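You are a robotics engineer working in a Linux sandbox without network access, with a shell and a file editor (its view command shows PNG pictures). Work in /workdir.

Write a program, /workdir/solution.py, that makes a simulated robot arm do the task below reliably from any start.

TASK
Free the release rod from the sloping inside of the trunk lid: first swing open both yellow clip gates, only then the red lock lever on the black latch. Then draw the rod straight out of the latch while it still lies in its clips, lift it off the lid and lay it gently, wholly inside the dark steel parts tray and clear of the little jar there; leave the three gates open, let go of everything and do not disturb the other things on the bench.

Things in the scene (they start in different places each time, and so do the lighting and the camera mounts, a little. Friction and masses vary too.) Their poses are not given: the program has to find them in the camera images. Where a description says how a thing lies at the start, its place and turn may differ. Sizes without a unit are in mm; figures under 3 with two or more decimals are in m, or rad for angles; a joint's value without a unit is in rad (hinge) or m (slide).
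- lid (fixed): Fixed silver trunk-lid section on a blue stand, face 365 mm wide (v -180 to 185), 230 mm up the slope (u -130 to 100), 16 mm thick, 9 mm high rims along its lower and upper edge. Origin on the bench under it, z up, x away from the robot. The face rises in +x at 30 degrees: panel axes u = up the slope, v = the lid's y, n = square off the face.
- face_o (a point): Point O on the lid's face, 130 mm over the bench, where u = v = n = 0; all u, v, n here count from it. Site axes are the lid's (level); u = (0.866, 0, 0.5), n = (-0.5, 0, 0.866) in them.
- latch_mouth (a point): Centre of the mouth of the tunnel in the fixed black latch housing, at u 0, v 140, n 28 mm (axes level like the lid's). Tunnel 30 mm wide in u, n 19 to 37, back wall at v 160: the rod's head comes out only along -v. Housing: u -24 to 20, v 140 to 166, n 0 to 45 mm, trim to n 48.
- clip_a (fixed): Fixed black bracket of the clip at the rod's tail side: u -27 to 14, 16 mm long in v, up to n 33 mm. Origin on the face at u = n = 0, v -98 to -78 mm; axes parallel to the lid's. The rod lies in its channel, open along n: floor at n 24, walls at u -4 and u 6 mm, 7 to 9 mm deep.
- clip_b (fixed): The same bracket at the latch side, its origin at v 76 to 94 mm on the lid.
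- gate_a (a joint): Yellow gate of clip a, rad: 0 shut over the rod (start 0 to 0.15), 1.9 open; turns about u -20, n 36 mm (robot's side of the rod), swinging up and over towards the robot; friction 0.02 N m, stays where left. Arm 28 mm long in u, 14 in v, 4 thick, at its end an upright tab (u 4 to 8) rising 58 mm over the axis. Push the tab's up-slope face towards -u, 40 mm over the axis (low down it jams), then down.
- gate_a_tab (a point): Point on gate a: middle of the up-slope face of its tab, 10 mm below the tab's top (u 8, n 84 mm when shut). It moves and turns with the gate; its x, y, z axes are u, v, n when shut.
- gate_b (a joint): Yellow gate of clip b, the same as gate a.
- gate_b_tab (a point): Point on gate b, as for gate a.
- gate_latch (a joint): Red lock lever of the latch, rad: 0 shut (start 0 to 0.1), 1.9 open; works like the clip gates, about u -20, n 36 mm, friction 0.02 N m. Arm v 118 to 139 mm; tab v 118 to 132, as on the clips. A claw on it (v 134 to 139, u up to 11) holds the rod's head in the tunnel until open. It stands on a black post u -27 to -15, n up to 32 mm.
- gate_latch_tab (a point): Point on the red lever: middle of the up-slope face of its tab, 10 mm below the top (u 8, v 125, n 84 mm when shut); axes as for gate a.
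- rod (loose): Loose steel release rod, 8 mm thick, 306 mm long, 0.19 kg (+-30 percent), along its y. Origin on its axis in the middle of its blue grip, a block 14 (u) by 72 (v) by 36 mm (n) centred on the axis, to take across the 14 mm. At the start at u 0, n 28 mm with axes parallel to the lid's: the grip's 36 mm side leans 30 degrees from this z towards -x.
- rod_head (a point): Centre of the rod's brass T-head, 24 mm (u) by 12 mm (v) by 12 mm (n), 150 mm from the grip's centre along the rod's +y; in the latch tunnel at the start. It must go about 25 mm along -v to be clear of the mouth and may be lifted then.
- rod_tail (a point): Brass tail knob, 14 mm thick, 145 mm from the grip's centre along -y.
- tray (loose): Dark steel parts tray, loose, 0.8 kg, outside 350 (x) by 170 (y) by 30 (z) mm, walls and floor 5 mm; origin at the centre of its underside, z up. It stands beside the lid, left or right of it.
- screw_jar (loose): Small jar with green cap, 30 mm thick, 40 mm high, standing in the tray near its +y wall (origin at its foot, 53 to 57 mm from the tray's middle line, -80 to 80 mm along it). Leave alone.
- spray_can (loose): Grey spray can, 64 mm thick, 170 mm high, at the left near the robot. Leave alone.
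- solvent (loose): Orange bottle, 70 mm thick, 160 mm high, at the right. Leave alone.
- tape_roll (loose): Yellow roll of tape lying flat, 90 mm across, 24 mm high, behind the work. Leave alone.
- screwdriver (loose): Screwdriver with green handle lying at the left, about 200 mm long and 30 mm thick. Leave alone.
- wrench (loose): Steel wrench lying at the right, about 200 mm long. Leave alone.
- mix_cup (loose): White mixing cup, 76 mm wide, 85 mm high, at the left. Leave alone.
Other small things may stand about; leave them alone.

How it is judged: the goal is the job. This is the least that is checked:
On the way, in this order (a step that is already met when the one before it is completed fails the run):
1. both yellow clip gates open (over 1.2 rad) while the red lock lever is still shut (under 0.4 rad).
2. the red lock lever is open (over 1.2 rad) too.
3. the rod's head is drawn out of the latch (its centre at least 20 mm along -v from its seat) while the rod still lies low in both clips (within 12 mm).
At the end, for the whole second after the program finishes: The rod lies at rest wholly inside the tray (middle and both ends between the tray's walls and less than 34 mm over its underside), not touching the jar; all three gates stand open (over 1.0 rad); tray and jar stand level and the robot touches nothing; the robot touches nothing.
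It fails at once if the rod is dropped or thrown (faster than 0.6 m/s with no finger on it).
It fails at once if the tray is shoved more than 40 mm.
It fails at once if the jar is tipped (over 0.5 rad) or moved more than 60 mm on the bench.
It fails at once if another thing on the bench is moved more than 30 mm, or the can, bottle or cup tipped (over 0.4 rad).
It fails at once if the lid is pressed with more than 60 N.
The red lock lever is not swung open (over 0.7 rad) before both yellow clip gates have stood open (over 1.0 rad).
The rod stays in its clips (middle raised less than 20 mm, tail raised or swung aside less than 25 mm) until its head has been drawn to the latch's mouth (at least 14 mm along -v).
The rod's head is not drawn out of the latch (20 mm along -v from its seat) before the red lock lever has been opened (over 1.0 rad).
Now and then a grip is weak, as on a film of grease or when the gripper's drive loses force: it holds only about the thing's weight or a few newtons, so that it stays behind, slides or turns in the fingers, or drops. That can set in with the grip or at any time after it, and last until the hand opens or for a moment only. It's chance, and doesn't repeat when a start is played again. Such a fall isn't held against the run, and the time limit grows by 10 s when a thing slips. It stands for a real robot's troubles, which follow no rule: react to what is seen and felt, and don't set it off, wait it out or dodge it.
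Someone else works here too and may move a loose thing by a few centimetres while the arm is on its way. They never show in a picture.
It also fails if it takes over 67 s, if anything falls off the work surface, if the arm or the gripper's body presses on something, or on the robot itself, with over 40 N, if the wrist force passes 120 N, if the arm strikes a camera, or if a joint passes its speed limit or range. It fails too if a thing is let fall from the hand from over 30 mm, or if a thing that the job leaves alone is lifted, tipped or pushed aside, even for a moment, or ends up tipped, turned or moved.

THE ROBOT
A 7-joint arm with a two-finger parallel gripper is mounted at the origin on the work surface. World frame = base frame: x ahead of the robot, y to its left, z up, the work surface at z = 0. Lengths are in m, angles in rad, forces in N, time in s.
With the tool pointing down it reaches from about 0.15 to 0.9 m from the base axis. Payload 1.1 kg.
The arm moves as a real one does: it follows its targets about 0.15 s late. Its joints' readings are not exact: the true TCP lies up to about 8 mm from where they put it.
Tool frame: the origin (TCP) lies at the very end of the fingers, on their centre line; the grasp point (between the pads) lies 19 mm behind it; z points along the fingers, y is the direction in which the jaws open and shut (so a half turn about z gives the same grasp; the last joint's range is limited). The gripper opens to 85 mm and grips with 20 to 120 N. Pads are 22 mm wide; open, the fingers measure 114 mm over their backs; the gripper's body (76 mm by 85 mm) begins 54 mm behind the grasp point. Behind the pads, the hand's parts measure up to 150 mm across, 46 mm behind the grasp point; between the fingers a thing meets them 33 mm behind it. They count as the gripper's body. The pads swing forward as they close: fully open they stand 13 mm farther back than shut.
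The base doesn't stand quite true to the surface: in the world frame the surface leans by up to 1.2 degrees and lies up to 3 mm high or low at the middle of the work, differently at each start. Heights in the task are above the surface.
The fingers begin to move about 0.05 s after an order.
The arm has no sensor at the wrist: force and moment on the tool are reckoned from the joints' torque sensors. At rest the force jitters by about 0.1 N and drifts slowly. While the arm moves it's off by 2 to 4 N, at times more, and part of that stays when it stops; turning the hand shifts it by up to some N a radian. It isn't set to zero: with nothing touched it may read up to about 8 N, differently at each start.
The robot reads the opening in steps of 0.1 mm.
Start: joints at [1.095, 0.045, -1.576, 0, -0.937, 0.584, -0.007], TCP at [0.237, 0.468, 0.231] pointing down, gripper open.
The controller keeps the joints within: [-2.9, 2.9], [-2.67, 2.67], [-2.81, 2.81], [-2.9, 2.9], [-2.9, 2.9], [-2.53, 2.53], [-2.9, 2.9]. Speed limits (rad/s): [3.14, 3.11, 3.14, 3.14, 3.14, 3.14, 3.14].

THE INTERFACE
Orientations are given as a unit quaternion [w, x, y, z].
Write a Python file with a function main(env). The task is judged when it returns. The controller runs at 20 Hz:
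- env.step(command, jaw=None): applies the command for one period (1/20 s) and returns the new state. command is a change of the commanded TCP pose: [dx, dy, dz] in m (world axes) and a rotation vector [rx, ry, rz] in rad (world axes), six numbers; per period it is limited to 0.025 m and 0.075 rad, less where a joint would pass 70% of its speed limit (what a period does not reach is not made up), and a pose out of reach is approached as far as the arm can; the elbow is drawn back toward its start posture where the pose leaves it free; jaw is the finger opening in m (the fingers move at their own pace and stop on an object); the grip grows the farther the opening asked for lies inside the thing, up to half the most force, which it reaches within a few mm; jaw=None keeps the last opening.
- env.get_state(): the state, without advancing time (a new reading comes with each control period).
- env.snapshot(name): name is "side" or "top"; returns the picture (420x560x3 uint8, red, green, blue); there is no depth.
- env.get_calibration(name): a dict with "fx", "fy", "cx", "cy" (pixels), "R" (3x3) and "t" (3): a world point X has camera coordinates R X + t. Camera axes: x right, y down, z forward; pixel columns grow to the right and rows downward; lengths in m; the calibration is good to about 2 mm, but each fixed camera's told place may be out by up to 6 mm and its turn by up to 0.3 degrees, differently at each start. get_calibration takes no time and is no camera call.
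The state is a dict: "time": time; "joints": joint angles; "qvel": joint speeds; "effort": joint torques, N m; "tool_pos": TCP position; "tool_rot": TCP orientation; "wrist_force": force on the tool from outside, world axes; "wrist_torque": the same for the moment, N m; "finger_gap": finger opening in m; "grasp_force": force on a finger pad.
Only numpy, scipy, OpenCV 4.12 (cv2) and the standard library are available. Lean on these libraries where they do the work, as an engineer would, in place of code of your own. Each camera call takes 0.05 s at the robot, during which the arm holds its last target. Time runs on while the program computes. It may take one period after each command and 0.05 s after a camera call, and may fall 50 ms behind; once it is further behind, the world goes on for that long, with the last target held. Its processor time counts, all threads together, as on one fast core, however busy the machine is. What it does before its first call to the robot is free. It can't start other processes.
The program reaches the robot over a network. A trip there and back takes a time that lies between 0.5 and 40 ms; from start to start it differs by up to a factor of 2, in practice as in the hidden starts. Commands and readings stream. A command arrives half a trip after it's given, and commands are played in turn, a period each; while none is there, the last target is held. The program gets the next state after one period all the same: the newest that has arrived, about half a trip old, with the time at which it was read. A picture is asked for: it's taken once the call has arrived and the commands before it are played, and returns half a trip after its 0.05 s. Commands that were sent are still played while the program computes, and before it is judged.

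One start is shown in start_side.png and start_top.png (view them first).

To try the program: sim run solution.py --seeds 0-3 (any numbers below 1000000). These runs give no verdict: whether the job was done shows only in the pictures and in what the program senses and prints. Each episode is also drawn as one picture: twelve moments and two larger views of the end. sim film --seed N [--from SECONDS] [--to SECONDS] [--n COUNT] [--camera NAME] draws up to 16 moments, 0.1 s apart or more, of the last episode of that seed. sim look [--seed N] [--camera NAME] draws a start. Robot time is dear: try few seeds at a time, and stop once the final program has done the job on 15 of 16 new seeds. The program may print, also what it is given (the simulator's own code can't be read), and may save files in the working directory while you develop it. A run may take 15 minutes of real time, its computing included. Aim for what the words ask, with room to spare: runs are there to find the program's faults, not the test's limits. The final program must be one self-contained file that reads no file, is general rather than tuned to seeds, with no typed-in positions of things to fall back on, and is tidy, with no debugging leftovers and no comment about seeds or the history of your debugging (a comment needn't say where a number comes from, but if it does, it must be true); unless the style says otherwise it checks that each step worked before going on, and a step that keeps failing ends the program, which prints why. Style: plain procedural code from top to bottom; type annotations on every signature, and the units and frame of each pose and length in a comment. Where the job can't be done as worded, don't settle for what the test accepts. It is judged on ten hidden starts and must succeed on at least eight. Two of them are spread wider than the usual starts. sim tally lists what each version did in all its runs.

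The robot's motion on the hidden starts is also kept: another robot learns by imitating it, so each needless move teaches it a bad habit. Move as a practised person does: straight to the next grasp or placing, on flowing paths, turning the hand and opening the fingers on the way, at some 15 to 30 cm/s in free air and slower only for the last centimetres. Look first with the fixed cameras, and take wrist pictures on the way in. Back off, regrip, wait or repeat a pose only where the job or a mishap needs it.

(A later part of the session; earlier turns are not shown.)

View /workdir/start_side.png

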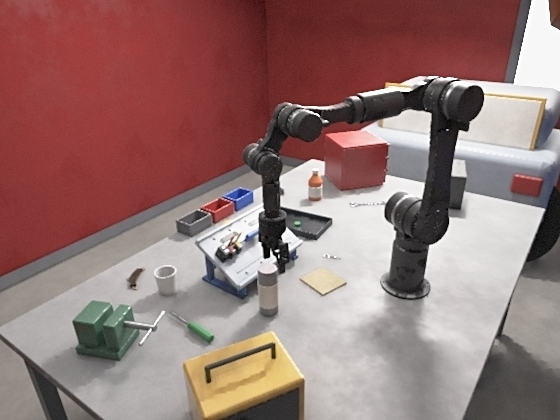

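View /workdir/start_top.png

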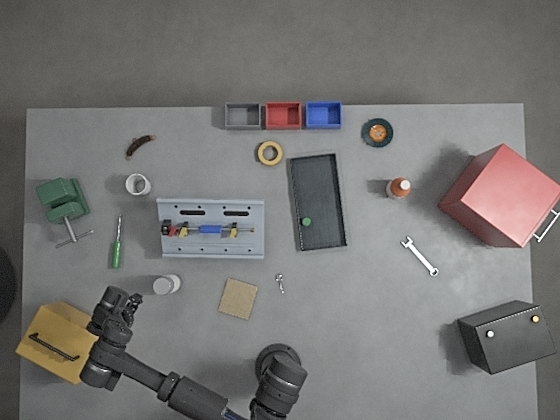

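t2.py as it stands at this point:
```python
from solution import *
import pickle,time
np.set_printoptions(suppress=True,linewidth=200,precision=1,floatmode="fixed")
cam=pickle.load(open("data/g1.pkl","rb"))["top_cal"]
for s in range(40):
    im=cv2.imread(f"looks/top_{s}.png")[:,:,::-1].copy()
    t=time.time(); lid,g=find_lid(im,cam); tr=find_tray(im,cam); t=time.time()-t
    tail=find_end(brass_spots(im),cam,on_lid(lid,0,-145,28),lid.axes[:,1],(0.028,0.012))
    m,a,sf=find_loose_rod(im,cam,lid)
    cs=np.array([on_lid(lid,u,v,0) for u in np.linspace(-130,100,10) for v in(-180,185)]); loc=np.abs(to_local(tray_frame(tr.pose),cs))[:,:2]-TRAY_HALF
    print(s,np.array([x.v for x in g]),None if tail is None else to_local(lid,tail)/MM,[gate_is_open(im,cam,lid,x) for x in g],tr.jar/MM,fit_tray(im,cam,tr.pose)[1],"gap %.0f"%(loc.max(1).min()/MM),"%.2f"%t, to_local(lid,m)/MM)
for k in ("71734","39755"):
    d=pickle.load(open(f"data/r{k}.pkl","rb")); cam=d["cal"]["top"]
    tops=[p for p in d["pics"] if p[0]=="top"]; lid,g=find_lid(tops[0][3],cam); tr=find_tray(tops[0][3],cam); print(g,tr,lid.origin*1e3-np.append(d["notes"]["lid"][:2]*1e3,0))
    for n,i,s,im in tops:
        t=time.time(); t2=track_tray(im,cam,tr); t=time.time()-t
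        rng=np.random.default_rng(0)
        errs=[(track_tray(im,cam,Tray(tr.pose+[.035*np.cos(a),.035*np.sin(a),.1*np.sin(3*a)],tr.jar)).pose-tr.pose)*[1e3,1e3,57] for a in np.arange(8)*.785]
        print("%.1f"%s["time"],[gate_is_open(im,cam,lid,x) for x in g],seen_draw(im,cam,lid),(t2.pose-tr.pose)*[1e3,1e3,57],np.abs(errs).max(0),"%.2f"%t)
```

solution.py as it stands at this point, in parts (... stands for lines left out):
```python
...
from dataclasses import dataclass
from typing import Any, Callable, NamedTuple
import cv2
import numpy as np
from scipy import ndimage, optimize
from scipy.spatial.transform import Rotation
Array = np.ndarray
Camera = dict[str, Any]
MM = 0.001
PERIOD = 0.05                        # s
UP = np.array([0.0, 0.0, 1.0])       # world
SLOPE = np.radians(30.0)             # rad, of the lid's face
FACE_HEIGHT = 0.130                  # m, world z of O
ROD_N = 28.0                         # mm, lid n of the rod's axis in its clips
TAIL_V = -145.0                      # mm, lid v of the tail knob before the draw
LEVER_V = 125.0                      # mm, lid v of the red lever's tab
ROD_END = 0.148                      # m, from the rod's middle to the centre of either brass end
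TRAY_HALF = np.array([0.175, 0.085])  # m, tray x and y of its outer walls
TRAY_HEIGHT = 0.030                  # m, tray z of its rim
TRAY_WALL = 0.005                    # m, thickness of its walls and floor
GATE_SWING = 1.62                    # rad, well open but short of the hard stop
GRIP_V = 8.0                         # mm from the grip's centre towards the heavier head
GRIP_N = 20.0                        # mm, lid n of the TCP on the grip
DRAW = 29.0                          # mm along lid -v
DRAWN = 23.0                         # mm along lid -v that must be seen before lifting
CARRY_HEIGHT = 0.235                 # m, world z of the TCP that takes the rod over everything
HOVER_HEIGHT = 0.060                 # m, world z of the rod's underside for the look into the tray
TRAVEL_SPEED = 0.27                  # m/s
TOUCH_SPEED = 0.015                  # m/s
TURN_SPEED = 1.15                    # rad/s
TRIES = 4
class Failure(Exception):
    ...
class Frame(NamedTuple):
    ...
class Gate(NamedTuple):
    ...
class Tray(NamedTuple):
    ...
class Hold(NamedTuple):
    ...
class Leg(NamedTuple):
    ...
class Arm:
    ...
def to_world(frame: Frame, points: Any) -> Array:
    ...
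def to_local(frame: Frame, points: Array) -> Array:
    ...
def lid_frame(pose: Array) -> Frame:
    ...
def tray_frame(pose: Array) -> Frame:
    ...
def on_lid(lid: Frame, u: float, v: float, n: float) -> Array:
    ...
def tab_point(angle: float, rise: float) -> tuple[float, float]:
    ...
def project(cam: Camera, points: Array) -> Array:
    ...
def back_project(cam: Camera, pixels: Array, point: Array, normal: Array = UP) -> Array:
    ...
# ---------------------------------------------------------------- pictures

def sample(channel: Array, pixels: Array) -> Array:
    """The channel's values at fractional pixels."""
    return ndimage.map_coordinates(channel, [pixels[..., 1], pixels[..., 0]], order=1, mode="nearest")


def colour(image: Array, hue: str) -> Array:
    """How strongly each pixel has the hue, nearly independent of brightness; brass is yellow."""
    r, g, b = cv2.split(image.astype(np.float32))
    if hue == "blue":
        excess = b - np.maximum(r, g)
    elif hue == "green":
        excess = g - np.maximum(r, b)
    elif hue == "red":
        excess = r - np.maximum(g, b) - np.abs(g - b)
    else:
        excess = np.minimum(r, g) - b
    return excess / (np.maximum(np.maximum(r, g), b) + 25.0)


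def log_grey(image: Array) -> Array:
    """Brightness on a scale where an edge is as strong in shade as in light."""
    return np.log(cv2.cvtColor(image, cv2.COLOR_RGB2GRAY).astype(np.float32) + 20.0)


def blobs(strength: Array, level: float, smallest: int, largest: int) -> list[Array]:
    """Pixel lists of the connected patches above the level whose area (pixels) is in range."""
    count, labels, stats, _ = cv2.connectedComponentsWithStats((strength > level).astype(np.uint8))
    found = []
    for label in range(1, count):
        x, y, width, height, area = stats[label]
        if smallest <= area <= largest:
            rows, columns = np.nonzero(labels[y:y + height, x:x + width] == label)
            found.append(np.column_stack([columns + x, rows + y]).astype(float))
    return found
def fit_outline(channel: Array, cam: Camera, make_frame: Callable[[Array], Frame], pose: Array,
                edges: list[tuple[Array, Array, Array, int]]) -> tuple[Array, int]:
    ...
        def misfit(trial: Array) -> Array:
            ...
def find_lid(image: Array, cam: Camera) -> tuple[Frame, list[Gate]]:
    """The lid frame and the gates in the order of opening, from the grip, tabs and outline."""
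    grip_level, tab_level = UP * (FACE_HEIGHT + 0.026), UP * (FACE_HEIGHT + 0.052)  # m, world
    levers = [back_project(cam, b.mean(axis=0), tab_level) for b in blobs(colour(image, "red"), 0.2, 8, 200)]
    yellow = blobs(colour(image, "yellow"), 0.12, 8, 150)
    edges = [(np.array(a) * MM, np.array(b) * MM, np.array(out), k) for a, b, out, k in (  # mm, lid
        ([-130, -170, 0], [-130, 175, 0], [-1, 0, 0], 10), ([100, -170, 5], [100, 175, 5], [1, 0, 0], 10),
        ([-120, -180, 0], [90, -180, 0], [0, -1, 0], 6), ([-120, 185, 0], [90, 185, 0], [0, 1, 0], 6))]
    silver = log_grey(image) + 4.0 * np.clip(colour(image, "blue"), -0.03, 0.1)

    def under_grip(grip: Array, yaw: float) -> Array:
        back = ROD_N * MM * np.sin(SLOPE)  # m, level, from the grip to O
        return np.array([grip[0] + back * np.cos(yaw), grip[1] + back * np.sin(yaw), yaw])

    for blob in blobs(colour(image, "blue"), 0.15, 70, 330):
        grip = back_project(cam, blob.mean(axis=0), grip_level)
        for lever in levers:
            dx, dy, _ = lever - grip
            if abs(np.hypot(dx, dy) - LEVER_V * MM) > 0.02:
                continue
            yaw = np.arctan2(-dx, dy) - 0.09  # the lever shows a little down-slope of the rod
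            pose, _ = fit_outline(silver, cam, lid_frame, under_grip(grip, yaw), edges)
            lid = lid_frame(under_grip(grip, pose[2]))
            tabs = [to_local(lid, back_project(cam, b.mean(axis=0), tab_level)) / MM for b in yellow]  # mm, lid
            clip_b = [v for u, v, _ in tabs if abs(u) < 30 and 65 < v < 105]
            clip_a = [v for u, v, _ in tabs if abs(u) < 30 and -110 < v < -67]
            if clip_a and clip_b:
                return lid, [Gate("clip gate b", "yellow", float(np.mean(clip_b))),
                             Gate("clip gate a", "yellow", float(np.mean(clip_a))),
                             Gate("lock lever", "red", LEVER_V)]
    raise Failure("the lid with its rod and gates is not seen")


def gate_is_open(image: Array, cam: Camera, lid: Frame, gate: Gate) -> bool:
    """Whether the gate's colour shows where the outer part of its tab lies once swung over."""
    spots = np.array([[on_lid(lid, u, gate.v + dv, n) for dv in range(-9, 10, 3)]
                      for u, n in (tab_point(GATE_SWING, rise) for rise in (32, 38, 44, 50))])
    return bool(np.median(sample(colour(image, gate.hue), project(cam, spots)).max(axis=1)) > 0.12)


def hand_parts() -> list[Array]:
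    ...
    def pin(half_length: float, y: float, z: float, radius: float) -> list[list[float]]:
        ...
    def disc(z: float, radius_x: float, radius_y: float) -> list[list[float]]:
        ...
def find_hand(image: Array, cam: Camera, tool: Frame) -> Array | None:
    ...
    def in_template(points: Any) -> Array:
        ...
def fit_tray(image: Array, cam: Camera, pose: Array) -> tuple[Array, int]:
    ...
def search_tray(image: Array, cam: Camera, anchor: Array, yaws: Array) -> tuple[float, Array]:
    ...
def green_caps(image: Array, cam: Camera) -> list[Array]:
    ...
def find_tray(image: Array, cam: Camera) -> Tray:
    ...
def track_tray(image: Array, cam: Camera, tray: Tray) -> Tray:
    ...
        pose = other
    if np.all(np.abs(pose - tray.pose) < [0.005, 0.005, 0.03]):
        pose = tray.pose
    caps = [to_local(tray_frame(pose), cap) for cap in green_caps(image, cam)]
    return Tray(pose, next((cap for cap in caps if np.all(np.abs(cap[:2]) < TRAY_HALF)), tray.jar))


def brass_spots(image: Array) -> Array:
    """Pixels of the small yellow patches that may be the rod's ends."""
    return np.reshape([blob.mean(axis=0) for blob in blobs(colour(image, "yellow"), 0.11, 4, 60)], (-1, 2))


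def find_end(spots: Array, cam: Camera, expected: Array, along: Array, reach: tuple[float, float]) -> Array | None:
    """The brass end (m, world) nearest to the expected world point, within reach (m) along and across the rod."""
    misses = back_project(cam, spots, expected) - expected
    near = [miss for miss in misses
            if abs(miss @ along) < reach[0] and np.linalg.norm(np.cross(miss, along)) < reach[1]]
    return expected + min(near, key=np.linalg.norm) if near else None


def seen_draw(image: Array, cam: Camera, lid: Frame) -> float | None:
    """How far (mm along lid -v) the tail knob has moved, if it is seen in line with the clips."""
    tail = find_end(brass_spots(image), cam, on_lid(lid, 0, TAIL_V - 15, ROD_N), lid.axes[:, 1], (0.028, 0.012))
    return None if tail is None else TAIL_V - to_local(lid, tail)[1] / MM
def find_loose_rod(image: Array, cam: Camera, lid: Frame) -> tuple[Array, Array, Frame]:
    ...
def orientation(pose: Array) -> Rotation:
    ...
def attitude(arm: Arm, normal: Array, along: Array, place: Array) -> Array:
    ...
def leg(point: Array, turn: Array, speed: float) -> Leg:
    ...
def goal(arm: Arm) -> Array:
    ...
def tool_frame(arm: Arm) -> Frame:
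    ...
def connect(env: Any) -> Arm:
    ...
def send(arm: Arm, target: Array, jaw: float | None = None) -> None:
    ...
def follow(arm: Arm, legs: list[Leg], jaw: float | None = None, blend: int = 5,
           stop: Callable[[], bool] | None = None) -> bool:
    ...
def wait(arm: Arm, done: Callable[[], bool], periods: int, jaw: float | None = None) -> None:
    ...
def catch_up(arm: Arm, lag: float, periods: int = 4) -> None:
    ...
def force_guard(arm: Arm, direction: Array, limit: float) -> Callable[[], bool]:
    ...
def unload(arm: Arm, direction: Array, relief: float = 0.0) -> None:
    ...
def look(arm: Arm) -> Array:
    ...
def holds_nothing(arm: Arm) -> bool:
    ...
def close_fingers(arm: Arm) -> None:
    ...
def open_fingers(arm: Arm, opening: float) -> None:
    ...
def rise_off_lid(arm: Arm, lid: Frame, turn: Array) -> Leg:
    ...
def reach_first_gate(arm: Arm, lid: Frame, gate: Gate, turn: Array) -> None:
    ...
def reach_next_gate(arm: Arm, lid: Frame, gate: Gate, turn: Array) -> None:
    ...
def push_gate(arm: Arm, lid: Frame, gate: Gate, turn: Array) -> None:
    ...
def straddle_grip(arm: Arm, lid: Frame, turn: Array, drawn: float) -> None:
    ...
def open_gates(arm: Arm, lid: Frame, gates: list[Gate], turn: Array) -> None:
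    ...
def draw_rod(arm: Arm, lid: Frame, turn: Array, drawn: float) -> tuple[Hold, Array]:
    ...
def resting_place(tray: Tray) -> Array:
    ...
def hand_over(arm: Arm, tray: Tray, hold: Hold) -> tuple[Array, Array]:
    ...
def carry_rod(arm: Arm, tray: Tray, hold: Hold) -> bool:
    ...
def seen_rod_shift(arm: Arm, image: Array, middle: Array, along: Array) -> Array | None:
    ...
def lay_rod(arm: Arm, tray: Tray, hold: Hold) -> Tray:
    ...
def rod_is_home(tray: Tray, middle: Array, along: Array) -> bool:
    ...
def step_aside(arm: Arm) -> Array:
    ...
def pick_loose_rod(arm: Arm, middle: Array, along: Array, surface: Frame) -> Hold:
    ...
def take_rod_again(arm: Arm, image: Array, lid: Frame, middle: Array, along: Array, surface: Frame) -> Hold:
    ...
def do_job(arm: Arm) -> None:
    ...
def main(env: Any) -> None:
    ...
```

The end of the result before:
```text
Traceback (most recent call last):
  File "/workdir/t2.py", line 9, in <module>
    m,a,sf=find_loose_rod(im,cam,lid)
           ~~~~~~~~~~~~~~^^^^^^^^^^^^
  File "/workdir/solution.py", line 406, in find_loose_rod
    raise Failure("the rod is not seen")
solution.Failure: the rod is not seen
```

```bash
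cd /workdir; sed -i 's/^    m,a,sf=find_loose_rod(im,cam,lid)/    try: m,a,sf=find_loose_rod(im,cam,lid)\n    except Failure: m=lid.origin/' t2.py; python3 t2.py
```

```text
0 [ 75.4 -80.4 125.0] None [False, False, False] [-31.4  50.7  45.0] 33 gap 160 0.08 [0.0 0.0 0.0]
1 [ 87.5 -81.4 125.0] None [False, False, False] [-52.7  52.3  45.0] 28 gap 78 0.08 [0.0 0.0 0.0]
2 [ 86.6 -83.2 125.0] None [False, False, False] [-14.9  60.8  45.0] 24 gap 172 0.08 [0.0 0.0 0.0]
3 [ 85.4 -88.8 125.0] None [False, False, False] [36.8 48.6 45.0] 27 gap 95 0.07 [0.0 0.0 0.0]
4 [ 88.3 -79.0 125.0] None [False, False, False] [-53.6  54.9  45.0] 20 gap 44 0.08 [0.0 0.0 0.0]
5 [ 90.2 -87.8 125.0] None [False, False, False] [28.0 51.9 45.0] 25 gap 135 0.08 [0.0 0.0 0.0]
6 [ 94.9 -93.7 125.0] None [False, False, False] [57.3 51.6 45.0] 35 gap 118 0.08 [0.0 0.0 0.0]
7 [ 81.5 -93.2 125.0] None [False, False, False] [23.9 52.3 45.0] 29 gap 38 0.08 [0.0 0.0 0.0]
8 [ 80.5 -89.1 125.0] None [False, False, False] [17.9 57.7 45.0] 24 gap 55 0.08 [0.0 0.0 0.0]
9 [ 87.1 -88.4 125.0] None [False, False, False] [-36.3  51.2  45.0] 29 gap 244 0.07 [0.0 0.0 0.0]
10 [ 89.7 -78.4 125.0] None [False, False, False] [-60.5  52.7  45.0] 22 gap 106 0.07 [0.0 0.0 0.0]
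11 [ 82.0 -85.9 125.0] None [False, False, False] [51.7 53.7 45.0] 29 gap 14 0.07 [0.0 0.0 0.0]
12 [ 76.5 -99.8 125.0] None [False, False, False] [-41.5  48.5  45.0] 35 gap 141 0.08 [0.0 0.0 0.0]
13 [ 80.5 -93.3 125.0] None [False, False, False] [46.2 50.0 45.0] 26 gap 75 0.07 [0.0 0.0 0.0]
14 [ 89.3 -81.5 125.0] None [False, False, False] [68.9 50.9 45.0] 29 gap 40 0.07 [0.0 0.0 0.0]
15 [ 92.7 -78.3 125.0] None [False, False, False] [ 7.2 49.7 45.0] 20 gap 197 0.07 [0.0 0.0 0.0]
16 [ 84.6 -93.4 125.0] None [False, False, False] [-19.3  52.1  45.0] 28 gap 108 0.07 [0.0 0.0 0.0]
17 [ 93.6 -91.7 125.0] None [False, False, False] [-78.8  53.7  45.0] 32 gap 56 0.07 [0.0 0.0 0.0]
18 [ 87.7 -93.0 125.0] None [False, False, False] [15.3 52.8 45.0] 29 gap 217 0.07 [0.0 0.0 0.0]
19 [ 86.0 -77.4 125.0] None [False, False, False] [29.4 50.5 45.0] 30 gap 30 0.07 [0.0 0.0 0.0]
20 [ 75.2 -84.5 125.0] None [False, False, False] [-22.9  47.5  45.0] 28 gap 25 0.07 [0.0 0.0 0.0]
21 [ 79.9 -92.6 125.0] None [False, False, False] [72.2 52.2 45.0] 34 gap 58 0.07 [0.0 0.0 0.0]
22 [ 81.7 -86.3 125.0] None [False, False, False] [-28.0  50.8  45.0] 19 gap 195 0.07 [0.0 0.0 0.0]
23 [ 82.3 -86.8 125.0] None [False, False, False] [21.9 52.6 45.0] 18 gap 218 0.07 [0.0 0.0 0.0]
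24 [ 78.6 -80.3 125.0] None [False, False, False] [-15.4  50.0  45.0] 32 gap 105 0.08 [0.0 0.0 0.0]
Traceback (most recent call last):
  File "/workdir/t2.py", line 7, in <module>
    t=time.time(); lid,g=find_lid(im,cam); tr=find_tray(im,cam); t=time.time()-t
                         ~~~~~~~~^^^^^^^^
  File "/workdir/solution.py", line 240, in find_lid
    raise Failure("the lid with its rod and gates is not seen")
solution.Failure: the lid with its rod and gates is not seen
```

```bash
cd /workdir; cat > t3.py <<'E'
from solution import *
np.set_printoptions(suppress=True,linewidth=220)
ims=[]
for s in (0,1,19,25,38,6):
  im=cv2.imread(f'looks/top_{s}.png')[:,:,::-1].copy()
  b=max(blobs(colour(im,"blue"),.15,70,330),key=lambda b:b[:,1].mean() if b[:,1].mean()<260 else 0); x,y=b.mean(0).astype(int)
  c=im[y-20:y+20,x-60:x+60]; f=c.astype(np.float32)
  a=colour(c,"yellow"); w=(f[...,0]-f[...,2])/(f.max(2)+25)
  ims.append(np.hstack([c]+[np.dstack([np.clip(128+q*500,0,255)]*3).astype(np.uint8) for q in (a,w)]))
  print(s,a[:,95:].max(),w[:,95:].max(),(a[:,95:]>.11).sum(),(w[:,95:]>.11).sum())
cv2.imwrite('v.png',cv2.resize(np.vstack(ims),None,fx=5,fy=5,interpolation=cv2.INTER_NEAREST)[:,:,::-1])
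E
python3 t3.py
```

View /workdir/v.png

```text
0 0.12068965 0.18103448 1 5
1 0.13740458 0.20610687 2 6
19 0.08571429 0.13333334 0 4
25 0.06465517 0.094827585 0 0
38 0.140625 0.40625 19 69
6 0.10526316 0.16842106 0 4
```

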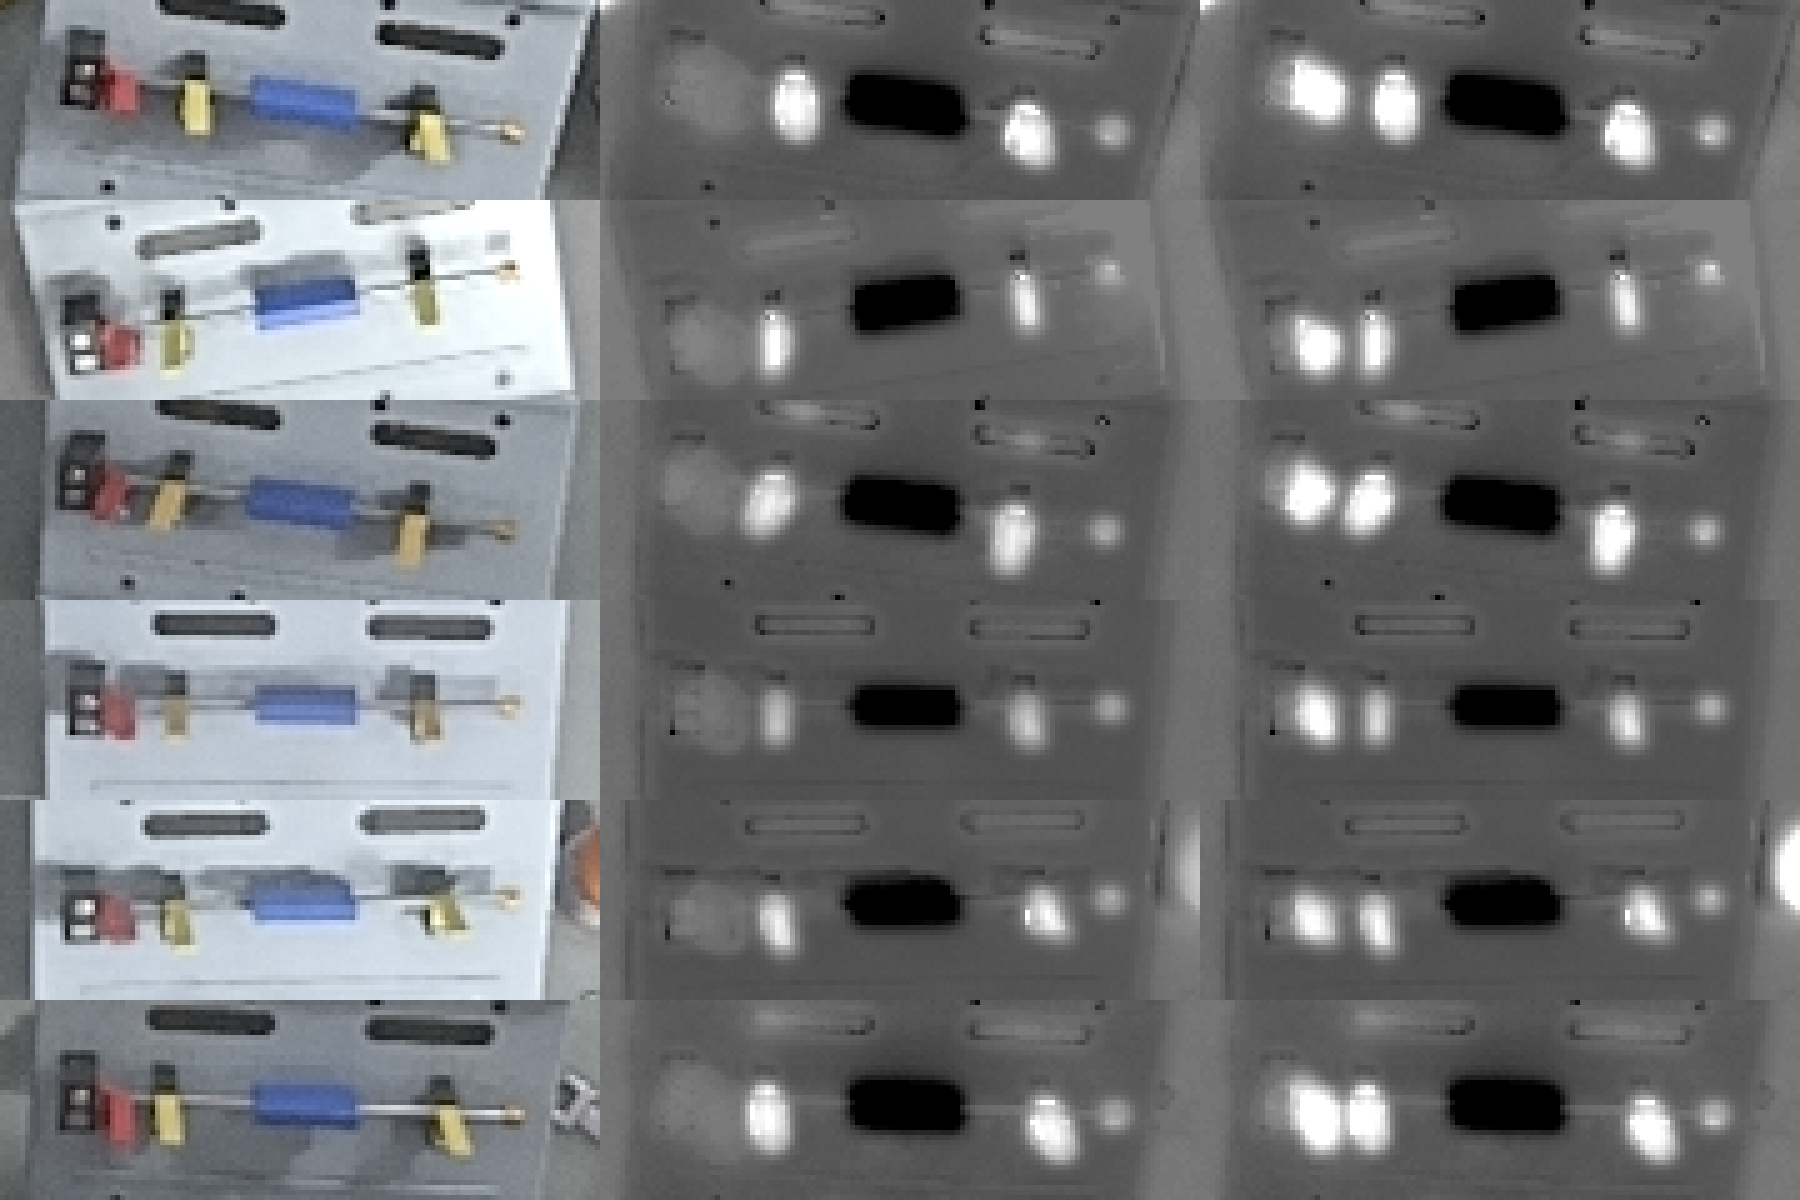

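```bash
cd /workdir; python3 - <<'E'
s=open("solution.py").read()
a=s.index("def colour("); b=s.index("def log_grey")
s=s[:a]+'''def colour(image: Array, hue: str) -> Array:
    """How strongly each pixel has the hue, nearly independent of brightness."""
    r, g, b = cv2.split(image.astype(np.float32))
    if hue == "blue":
        excess = b - np.maximum(r, g)
    elif hue == "green":
        excess = g - np.maximum(r, b)
    elif hue == "red":
        excess = r - np.maximum(g, b) - np.abs(g - b)
    elif hue == "yellow":
        excess = np.minimum(r, g) - b
    else:  # brass
        excess = r - b
    return excess / (cv2.GaussianBlur(np.maximum(np.maximum(r, g), b), (0, 0), 1.2) + 25.0)


def colour_contrast(image: Array, hue: str) -> Array:
    """The hue's strength above that of the surroundings; the camera washes out the colour of small things."""
    strength = colour(image, hue)
    around = cv2.medianBlur(np.clip(128.0 + 250.0 * strength, 0, 255).astype(np.uint8), 17)
    return strength - (around.astype(np.float32) - 127.5) / 250.0


'''+s[b:]
s=s.replace('''levers = [back_project(cam, b.mean(axis=0), tab_level) for b in blobs(colour(image, "red"), 0.2, 8, 200)]
    yellow = blobs(colour(image, "yellow"), 0.12, 8, 150)''','''levers = [back_project(cam, b.mean(axis=0), tab_level) for b in blobs(colour(image, "red"), 0.12, 8, 200)]
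    yellow = blobs(colour_contrast(image, "yellow"), 0.13, 8, 150)''')
s=s.replace('''np.median(sample(colour(image, gate.hue), project(cam, spots)).max(axis=1)) > 0.12)''','''np.median(sample(colour_contrast(image, gate.hue), project(cam, spots)).max(axis=1)) > 0.09)''')
a=s.index("def brass_spots("); b=s.index("def find_end")
s=s[:a]+'''def brass_spots(image: Array) -> Array:
    """Pixels of the small brass-coloured patches that may be the rod's ends."""
    strength = colour_contrast(image, "brass")
    spots = []
    for blob in blobs(strength, 0.07, 4, 130):
        weights = sample(strength, blob)
        if weights.max() > 0.09:
            spots.append(np.average(blob, axis=0, weights=weights - 0.06))
    return np.reshape(spots, (-1, 2))


'''+s[b:]
open("solution.py","w").write(s)
E
python3 t2.py
```

```text
0 [ 74.9 -81.0 125.0] [   1.7 -141.1   27.0] [False, False, False] [-29.5  50.2  45.0] 33 gap 160 0.09 [-6.0 -2.1 15.0]
1 [ 86.8 -82.1 125.0] [  -1.4 -141.1   28.8] [False, False, False] [-53.1  51.7  45.0] 28 gap 78 0.17 [-6.5  0.9 15.0]
2 [ 85.5 -83.9 125.0] [   0.2 -137.4   27.9] [False, False, False] [-14.0  50.9  45.0] 26 gap 185 0.10 [-6.0 -2.0 15.0]
3 [ 84.6 -88.3 125.0] [   1.7 -139.4   27.0] [False, False, False] [36.0 49.2 45.0] 27 gap 94 0.11 [-5.6  1.2 15.0]
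4 [ 87.2 -79.8 125.0] [   1.1 -138.8   27.4] [False, False, False] [-53.3  53.6  45.0] 21 gap 45 0.10 [-6.2 -0.3 15.0]
5 [ 90.1 -86.7 125.0] [   0.5 -141.1   27.7] [False, False, False] [26.3 50.8 45.0] 25 gap 134 0.10 [-6.6  3.3 15.0]
6 [ 93.9 -93.6 125.0] [   0.6 -140.9   27.7] [False, False, False] [56.9 52.9 45.0] 35 gap 118 0.14 [-6.8 -2.1 15.0]
7 [ 80.8 -93.1 125.0] [  -0.3 -140.9   28.1] [False, False, False] [22.6 53.5 45.0] 30 gap 38 0.09 [-6.6  1.4 15.0]
8 [ 80.0 -89.2 125.0] [   0.2 -138.9   27.9] [False, False, False] [18.3 50.6 45.0] 27 gap 60 0.14 [-6.8 -1.1 15.0]
9 [ 86.1 -88.9 125.0] [   0.9 -140.1   27.5] [False, False, False] [-36.5  51.6  45.0] 27 gap 245 0.13 [-6.4  2.7 15.0]
10 [ 89.2 -78.9 125.0] [   1.1 -138.9   27.4] [False, False, False] [-60.6  51.5  45.0] 22 gap 106 0.09 [-5.0 -0.4 15.0]
11 [ 80.5 -86.6 125.0] [   1.0 -138.0   27.4] [False, False, False] [52.9 63.7 45.0] 25 gap 10 0.16 [-5.7 -1.9 15.0]
12 [ 76.6 -99.6 125.0] [  -0.0 -141.7   28.0] [False, False, False] [-42.3  49.6  45.0] 34 gap 141 0.09 [-5.8  2.6 15.0]
13 [ 80.0 -92.6 125.0] [   1.5 -139.8   27.2] [False, False, False] [46.6 51.0 45.0] 26 gap 74 0.15 [-6.2  2.7 15.0]
14 [ 88.4 -81.7 125.0] [   0.9 -139.8   27.5] [False, False, False] [67.7 50.9 45.0] 29 gap 39 0.09 [-4.8  1.3 15.0]
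15 [ 92.3 -78.1 125.0] [   1.4 -140.3   27.2] [False, False, False] [ 4.0 52.1 45.0] 19 gap 196 0.09 [-5.8 -2.1 15.0]
16 [ 83.9 -94.2 125.0] [  -0.0 -139.4   28.0] [False, False, False] [-20.8  51.8  45.0] 28 gap 108 0.09 [-6.5  1.5 15.0]
17 [ 92.4 -91.8 125.0] [   0.5 -141.3   27.7] [False, False, False] [-77.3  52.0  45.0] 32 gap 56 0.10 [-5.6 -1.7 15.0]
18 [ 87.2 -92.0 125.0] [   0.8 -138.2   27.5] [False, False, False] [13.9 52.3 45.0] 29 gap 216 0.11 [-6.7  3.3 15.0]
19 [ 85.2 -77.8 125.0] [   0.5 -138.8   27.7] [False, False, False] [30.3 51.5 45.0] 30 gap 30 0.09 [-7.2  1.4 15.0]
20 [ 74.2 -85.5 125.0] [   0.7 -139.9   27.6] [False, False, False] [-28.6  48.0  45.0] 28 gap 25 0.09 [-5.7  1.1 15.0]
21 [ 78.4 -93.4 125.0] [   1.0 -141.2   27.4] [False, False, False] [72.4 51.9 45.0] 34 gap 58 0.15 [-6.4 -0.3 15.0]
22 [ 81.1 -86.5 125.0] [   0.2 -142.9   27.9] [False, False, False] [-26.8  51.0  45.0] 19 gap 195 0.10 [-5.6  2.0 15.0]
23 [ 81.2 -86.8 125.0] [   0.3 -138.9   27.8] [False, False, False] [21.8 55.5 45.0] 18 gap 212 0.13 [-5.9 -1.9 15.0]
24 [ 77.9 -80.2 125.0] [   1.3 -139.1   27.3] [False, False, False] [-14.9  49.4  45.0] 32 gap 105 0.09 [-5.5  1.4 15.0]
25 [ 86.9 -79.7 125.0] [   1.6 -138.9   27.1] [False, False, False] [-39.2  48.9  45.0] 18 gap 87 0.14 [-5.4 -0.7 15.0]
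26 [ 84.0 -85.2 125.0] [   2.7 -138.5   26.4] [False, False, False] [-27.7  62.0  45.0] 21 gap 150 0.13 [-5.7 -1.7 15.0]
27 [ 89.9 -89.3 125.0] [  -1.1 -139.5   28.7] [False, False, False] [53.2 49.7 45.0] 29 gap 60 0.09 [-6.7  2.3 15.0]
28 [ 76.5 -88.5 125.0] [   0.8 -140.1   27.5] [False, False, False] [21.0 54.8 45.0] 17 gap 97 0.10 [-4.8 -0.3 15.0]
29 [ 91.9 -82.1 125.0] [   1.1 -140.9   27.4] [False, False, False] [-73.5  62.7  45.0] 27 gap 100 0.12 [-4.9 -0.7 15.0]
30 [ 83.2 -90.9 125.0] [   0.3 -142.1   27.8] [False, False, False] [-0.1 54.1 45.0] 31 gap 196 0.10 [-6.4 -2.5 15.0]
31 [ 77.5 -86.1 125.0] [   0.8 -139.9   27.6] [False, False, False] [-77.5  50.5  45.0] 27 gap 23 0.10 [-5.7  2.0 15.0]
32 [ 90.6 -92.5 125.0] [   0.3 -141.3   27.8] [False, False, False] [-73.2  50.9  45.0] 36 gap 241 0.10 [-6.2  3.2 15.0]
33 [ 81.3 -94.1 125.0] [   0.5 -141.5   27.7] [False, False, False] [ 5.4 61.6 45.0] 20 gap 56 0.09 [-6.1  1.5 15.0]
34 [ 75.8 -78.7 125.0] [   0.8 -138.4   27.5] [False, False, False] [-14.9  51.8  45.0] 27 gap 87 0.09 [-6.1 -2.1 15.0]
35 [ 83.5 -80.2 125.0] [   1.5 -141.9   27.1] [False, False, False] [10.1 51.4 45.0] 28 gap 66 0.09 [-6.3  1.0 15.0]
36 [ 92.1 -86.7 125.0] [   1.0 -139.5   27.4] [False, False, False] [-37.3  53.0  45.0] 34 gap 96 0.15 [-6.9 -2.5 15.0]
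37 [ 78.9 -79.1 125.0] [   0.4 -141.2   27.8] [False, False, False] [-64.5  50.6  45.0] 34 gap 57 0.10 [-5.5  0.9 15.0]
38 [ 87.8 -90.4 125.0] [   1.2 -140.6   27.3] [False, False, False] [-46.3  54.8  45.0] 28 gap 41 0.10 [-5.6 -2.3 15.0]
39 [ 77.7 -81.5 125.0] [   0.6 -139.5   27.7] [False, False, False] [51.6 46.4 45.0] 22 gap 50 0.09 [-6.8  1.2 15.0]
[Gate(name='clip gate b', hue='yellow', v=75.00884780578942), Gate(name='clip gate a', hue='yellow', v=-80.87713273494258), Gate(name='lock lever', hue='red', v=125.0)] Tray(pose=array([ 0.7,  0.1, -0.3]), jar=array([-0.0,  0.0,  0.0])) [  0.2   0.4 130.0]
0.1 [False, False, False] -3.916678170474796 [0.0 0.0 0.0] [0.1 0.1 0.1] 0.03
4.2 [False, False, False] -3.9990932353330493 [0.0 0.0 0.0] [ 2.3 10.4  0.2] 0.03
7.7 [False, False, False] -3.951498750837345 [0.0 0.0 0.0] [3.0 9.9 0.6] 0.03
10.2 [True, False, False] -4.193732959157018 [0.0 0.0 0.0] [ 2.5 10.0  0.3] 0.03
13.0 [True, False, False] -4.073123017588131 [0.0 0.0 0.0] [ 2.9 10.0  0.1] 0.03
15.6 [True, True, False] -4.071862386462357 [0.0 0.0 0.0] [ 2.7 11.1  0.4] 0.03
18.8 [True, True, False] -4.12754910186365 [0.0 0.0 0.0] [3.2 9.9 0.7] 0.03
20.9 [True, True, True] -4.03875935941349 [0.0 0.0 0.0] [0.5 0.4 0.1] 0.03
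22.5 [True, True, True] -3.9879206886458007 [0.0 0.0 0.0] [ 3.1 10.1  0.4] 0.03
24.1 [True, True, True] -3.3226399594185807 [0.0 0.0 0.0] [2.9 9.9 0.3] 0.03
25.5 [True, True, True] 23.71883738134187 [0.0 0.0 0.0] [ 3.3 10.2  0.1] 0.03
27.4 [True, True, True] None [0.0 0.0 0.0] [0.7 0.5 0.1] 0.03
31.8 [True, True, True] None [0.0 0.0 0.0] [2.3 8.0 1.3] 0.03
34.3 [True, True, True] None [0.0 0.0 0.0] [0.7 0.3 0.3] 0.03
36.2 [True, True, True] None [0.0 0.0 0.0] [15.3  7.0  1.4] 0.03
[Gate(name='clip gate b', hue='yellow', v=88.1078725198201), Gate(name='clip gate a', hue='yellow', v=-82.80116349586814), Gate(name='lock lever', hue='red', v=125.0)] Tray(pose=array([ 0.7, -0.3,  0.1]), jar=array([-0.1,  0.1,  0.0])) [  2.3   0.0 130.0]
0.1 [False, False, False] -2.374993669560155 [0.0 0.0 0.0] [26.5  2.1  0.7] 0.03
2.9 [False, False, False] -2.443550396669366 [0.0 0.0 0.0] [26.2  2.1  0.8] 0.03
6.4 [False, False, False] -2.2410235159043737 [0.0 0.0 0.0] [12.0  2.0  0.8] 0.03
8.8 [True, False, False] -2.259741748816481 [0.0 0.0 0.0] [26.7  2.1  0.8] 0.02
12.4 [True, True, False] -2.2076508756271664 [0.0 0.0 0.0] [12.0  2.0  0.7] 0.03
15.1 [True, True, False] -2.295229382761846 [0.0 0.0 0.0] [26.5  2.1  0.8] 0.02
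18.6 [True, True, True] -2.4035488213702365 [0.0 0.0 0.0] [25.8  2.0  0.7] 0.03
20.8 [True, True, True] -2.3472467361424947 [0.0 0.0 0.0] [26.4  2.1  0.8] 0.02
22.4 [True, True, True] -2.3446146384234225 [0.0 0.0 0.0] [26.5  2.0  0.8] 0.02
24.0 [True, True, True] -2.526246199404511 [0.0 0.0 0.0] [12.1  2.0  0.8] 0.03
25.4 [True, True, True] 25.746538351986146 [0.0 0.0 0.0] [26.1  2.1  0.8] 0.03
27.2 [True, True, True] None [0.0 0.0 0.0] [26.4  2.1  0.7] 0.03
31.1 [True, True, True] None [-9.7 -1.5 -0.0] [52.9  4.7  1.9] 0.02
33.0 [True, True, True] None [-9.8 -1.2  0.2] [9.8 4.3 1.4] 0.03
34.9 [True, True, True] None [-11.2  -1.2   0.1] [11.4  1.2  0.1] 0.02
```

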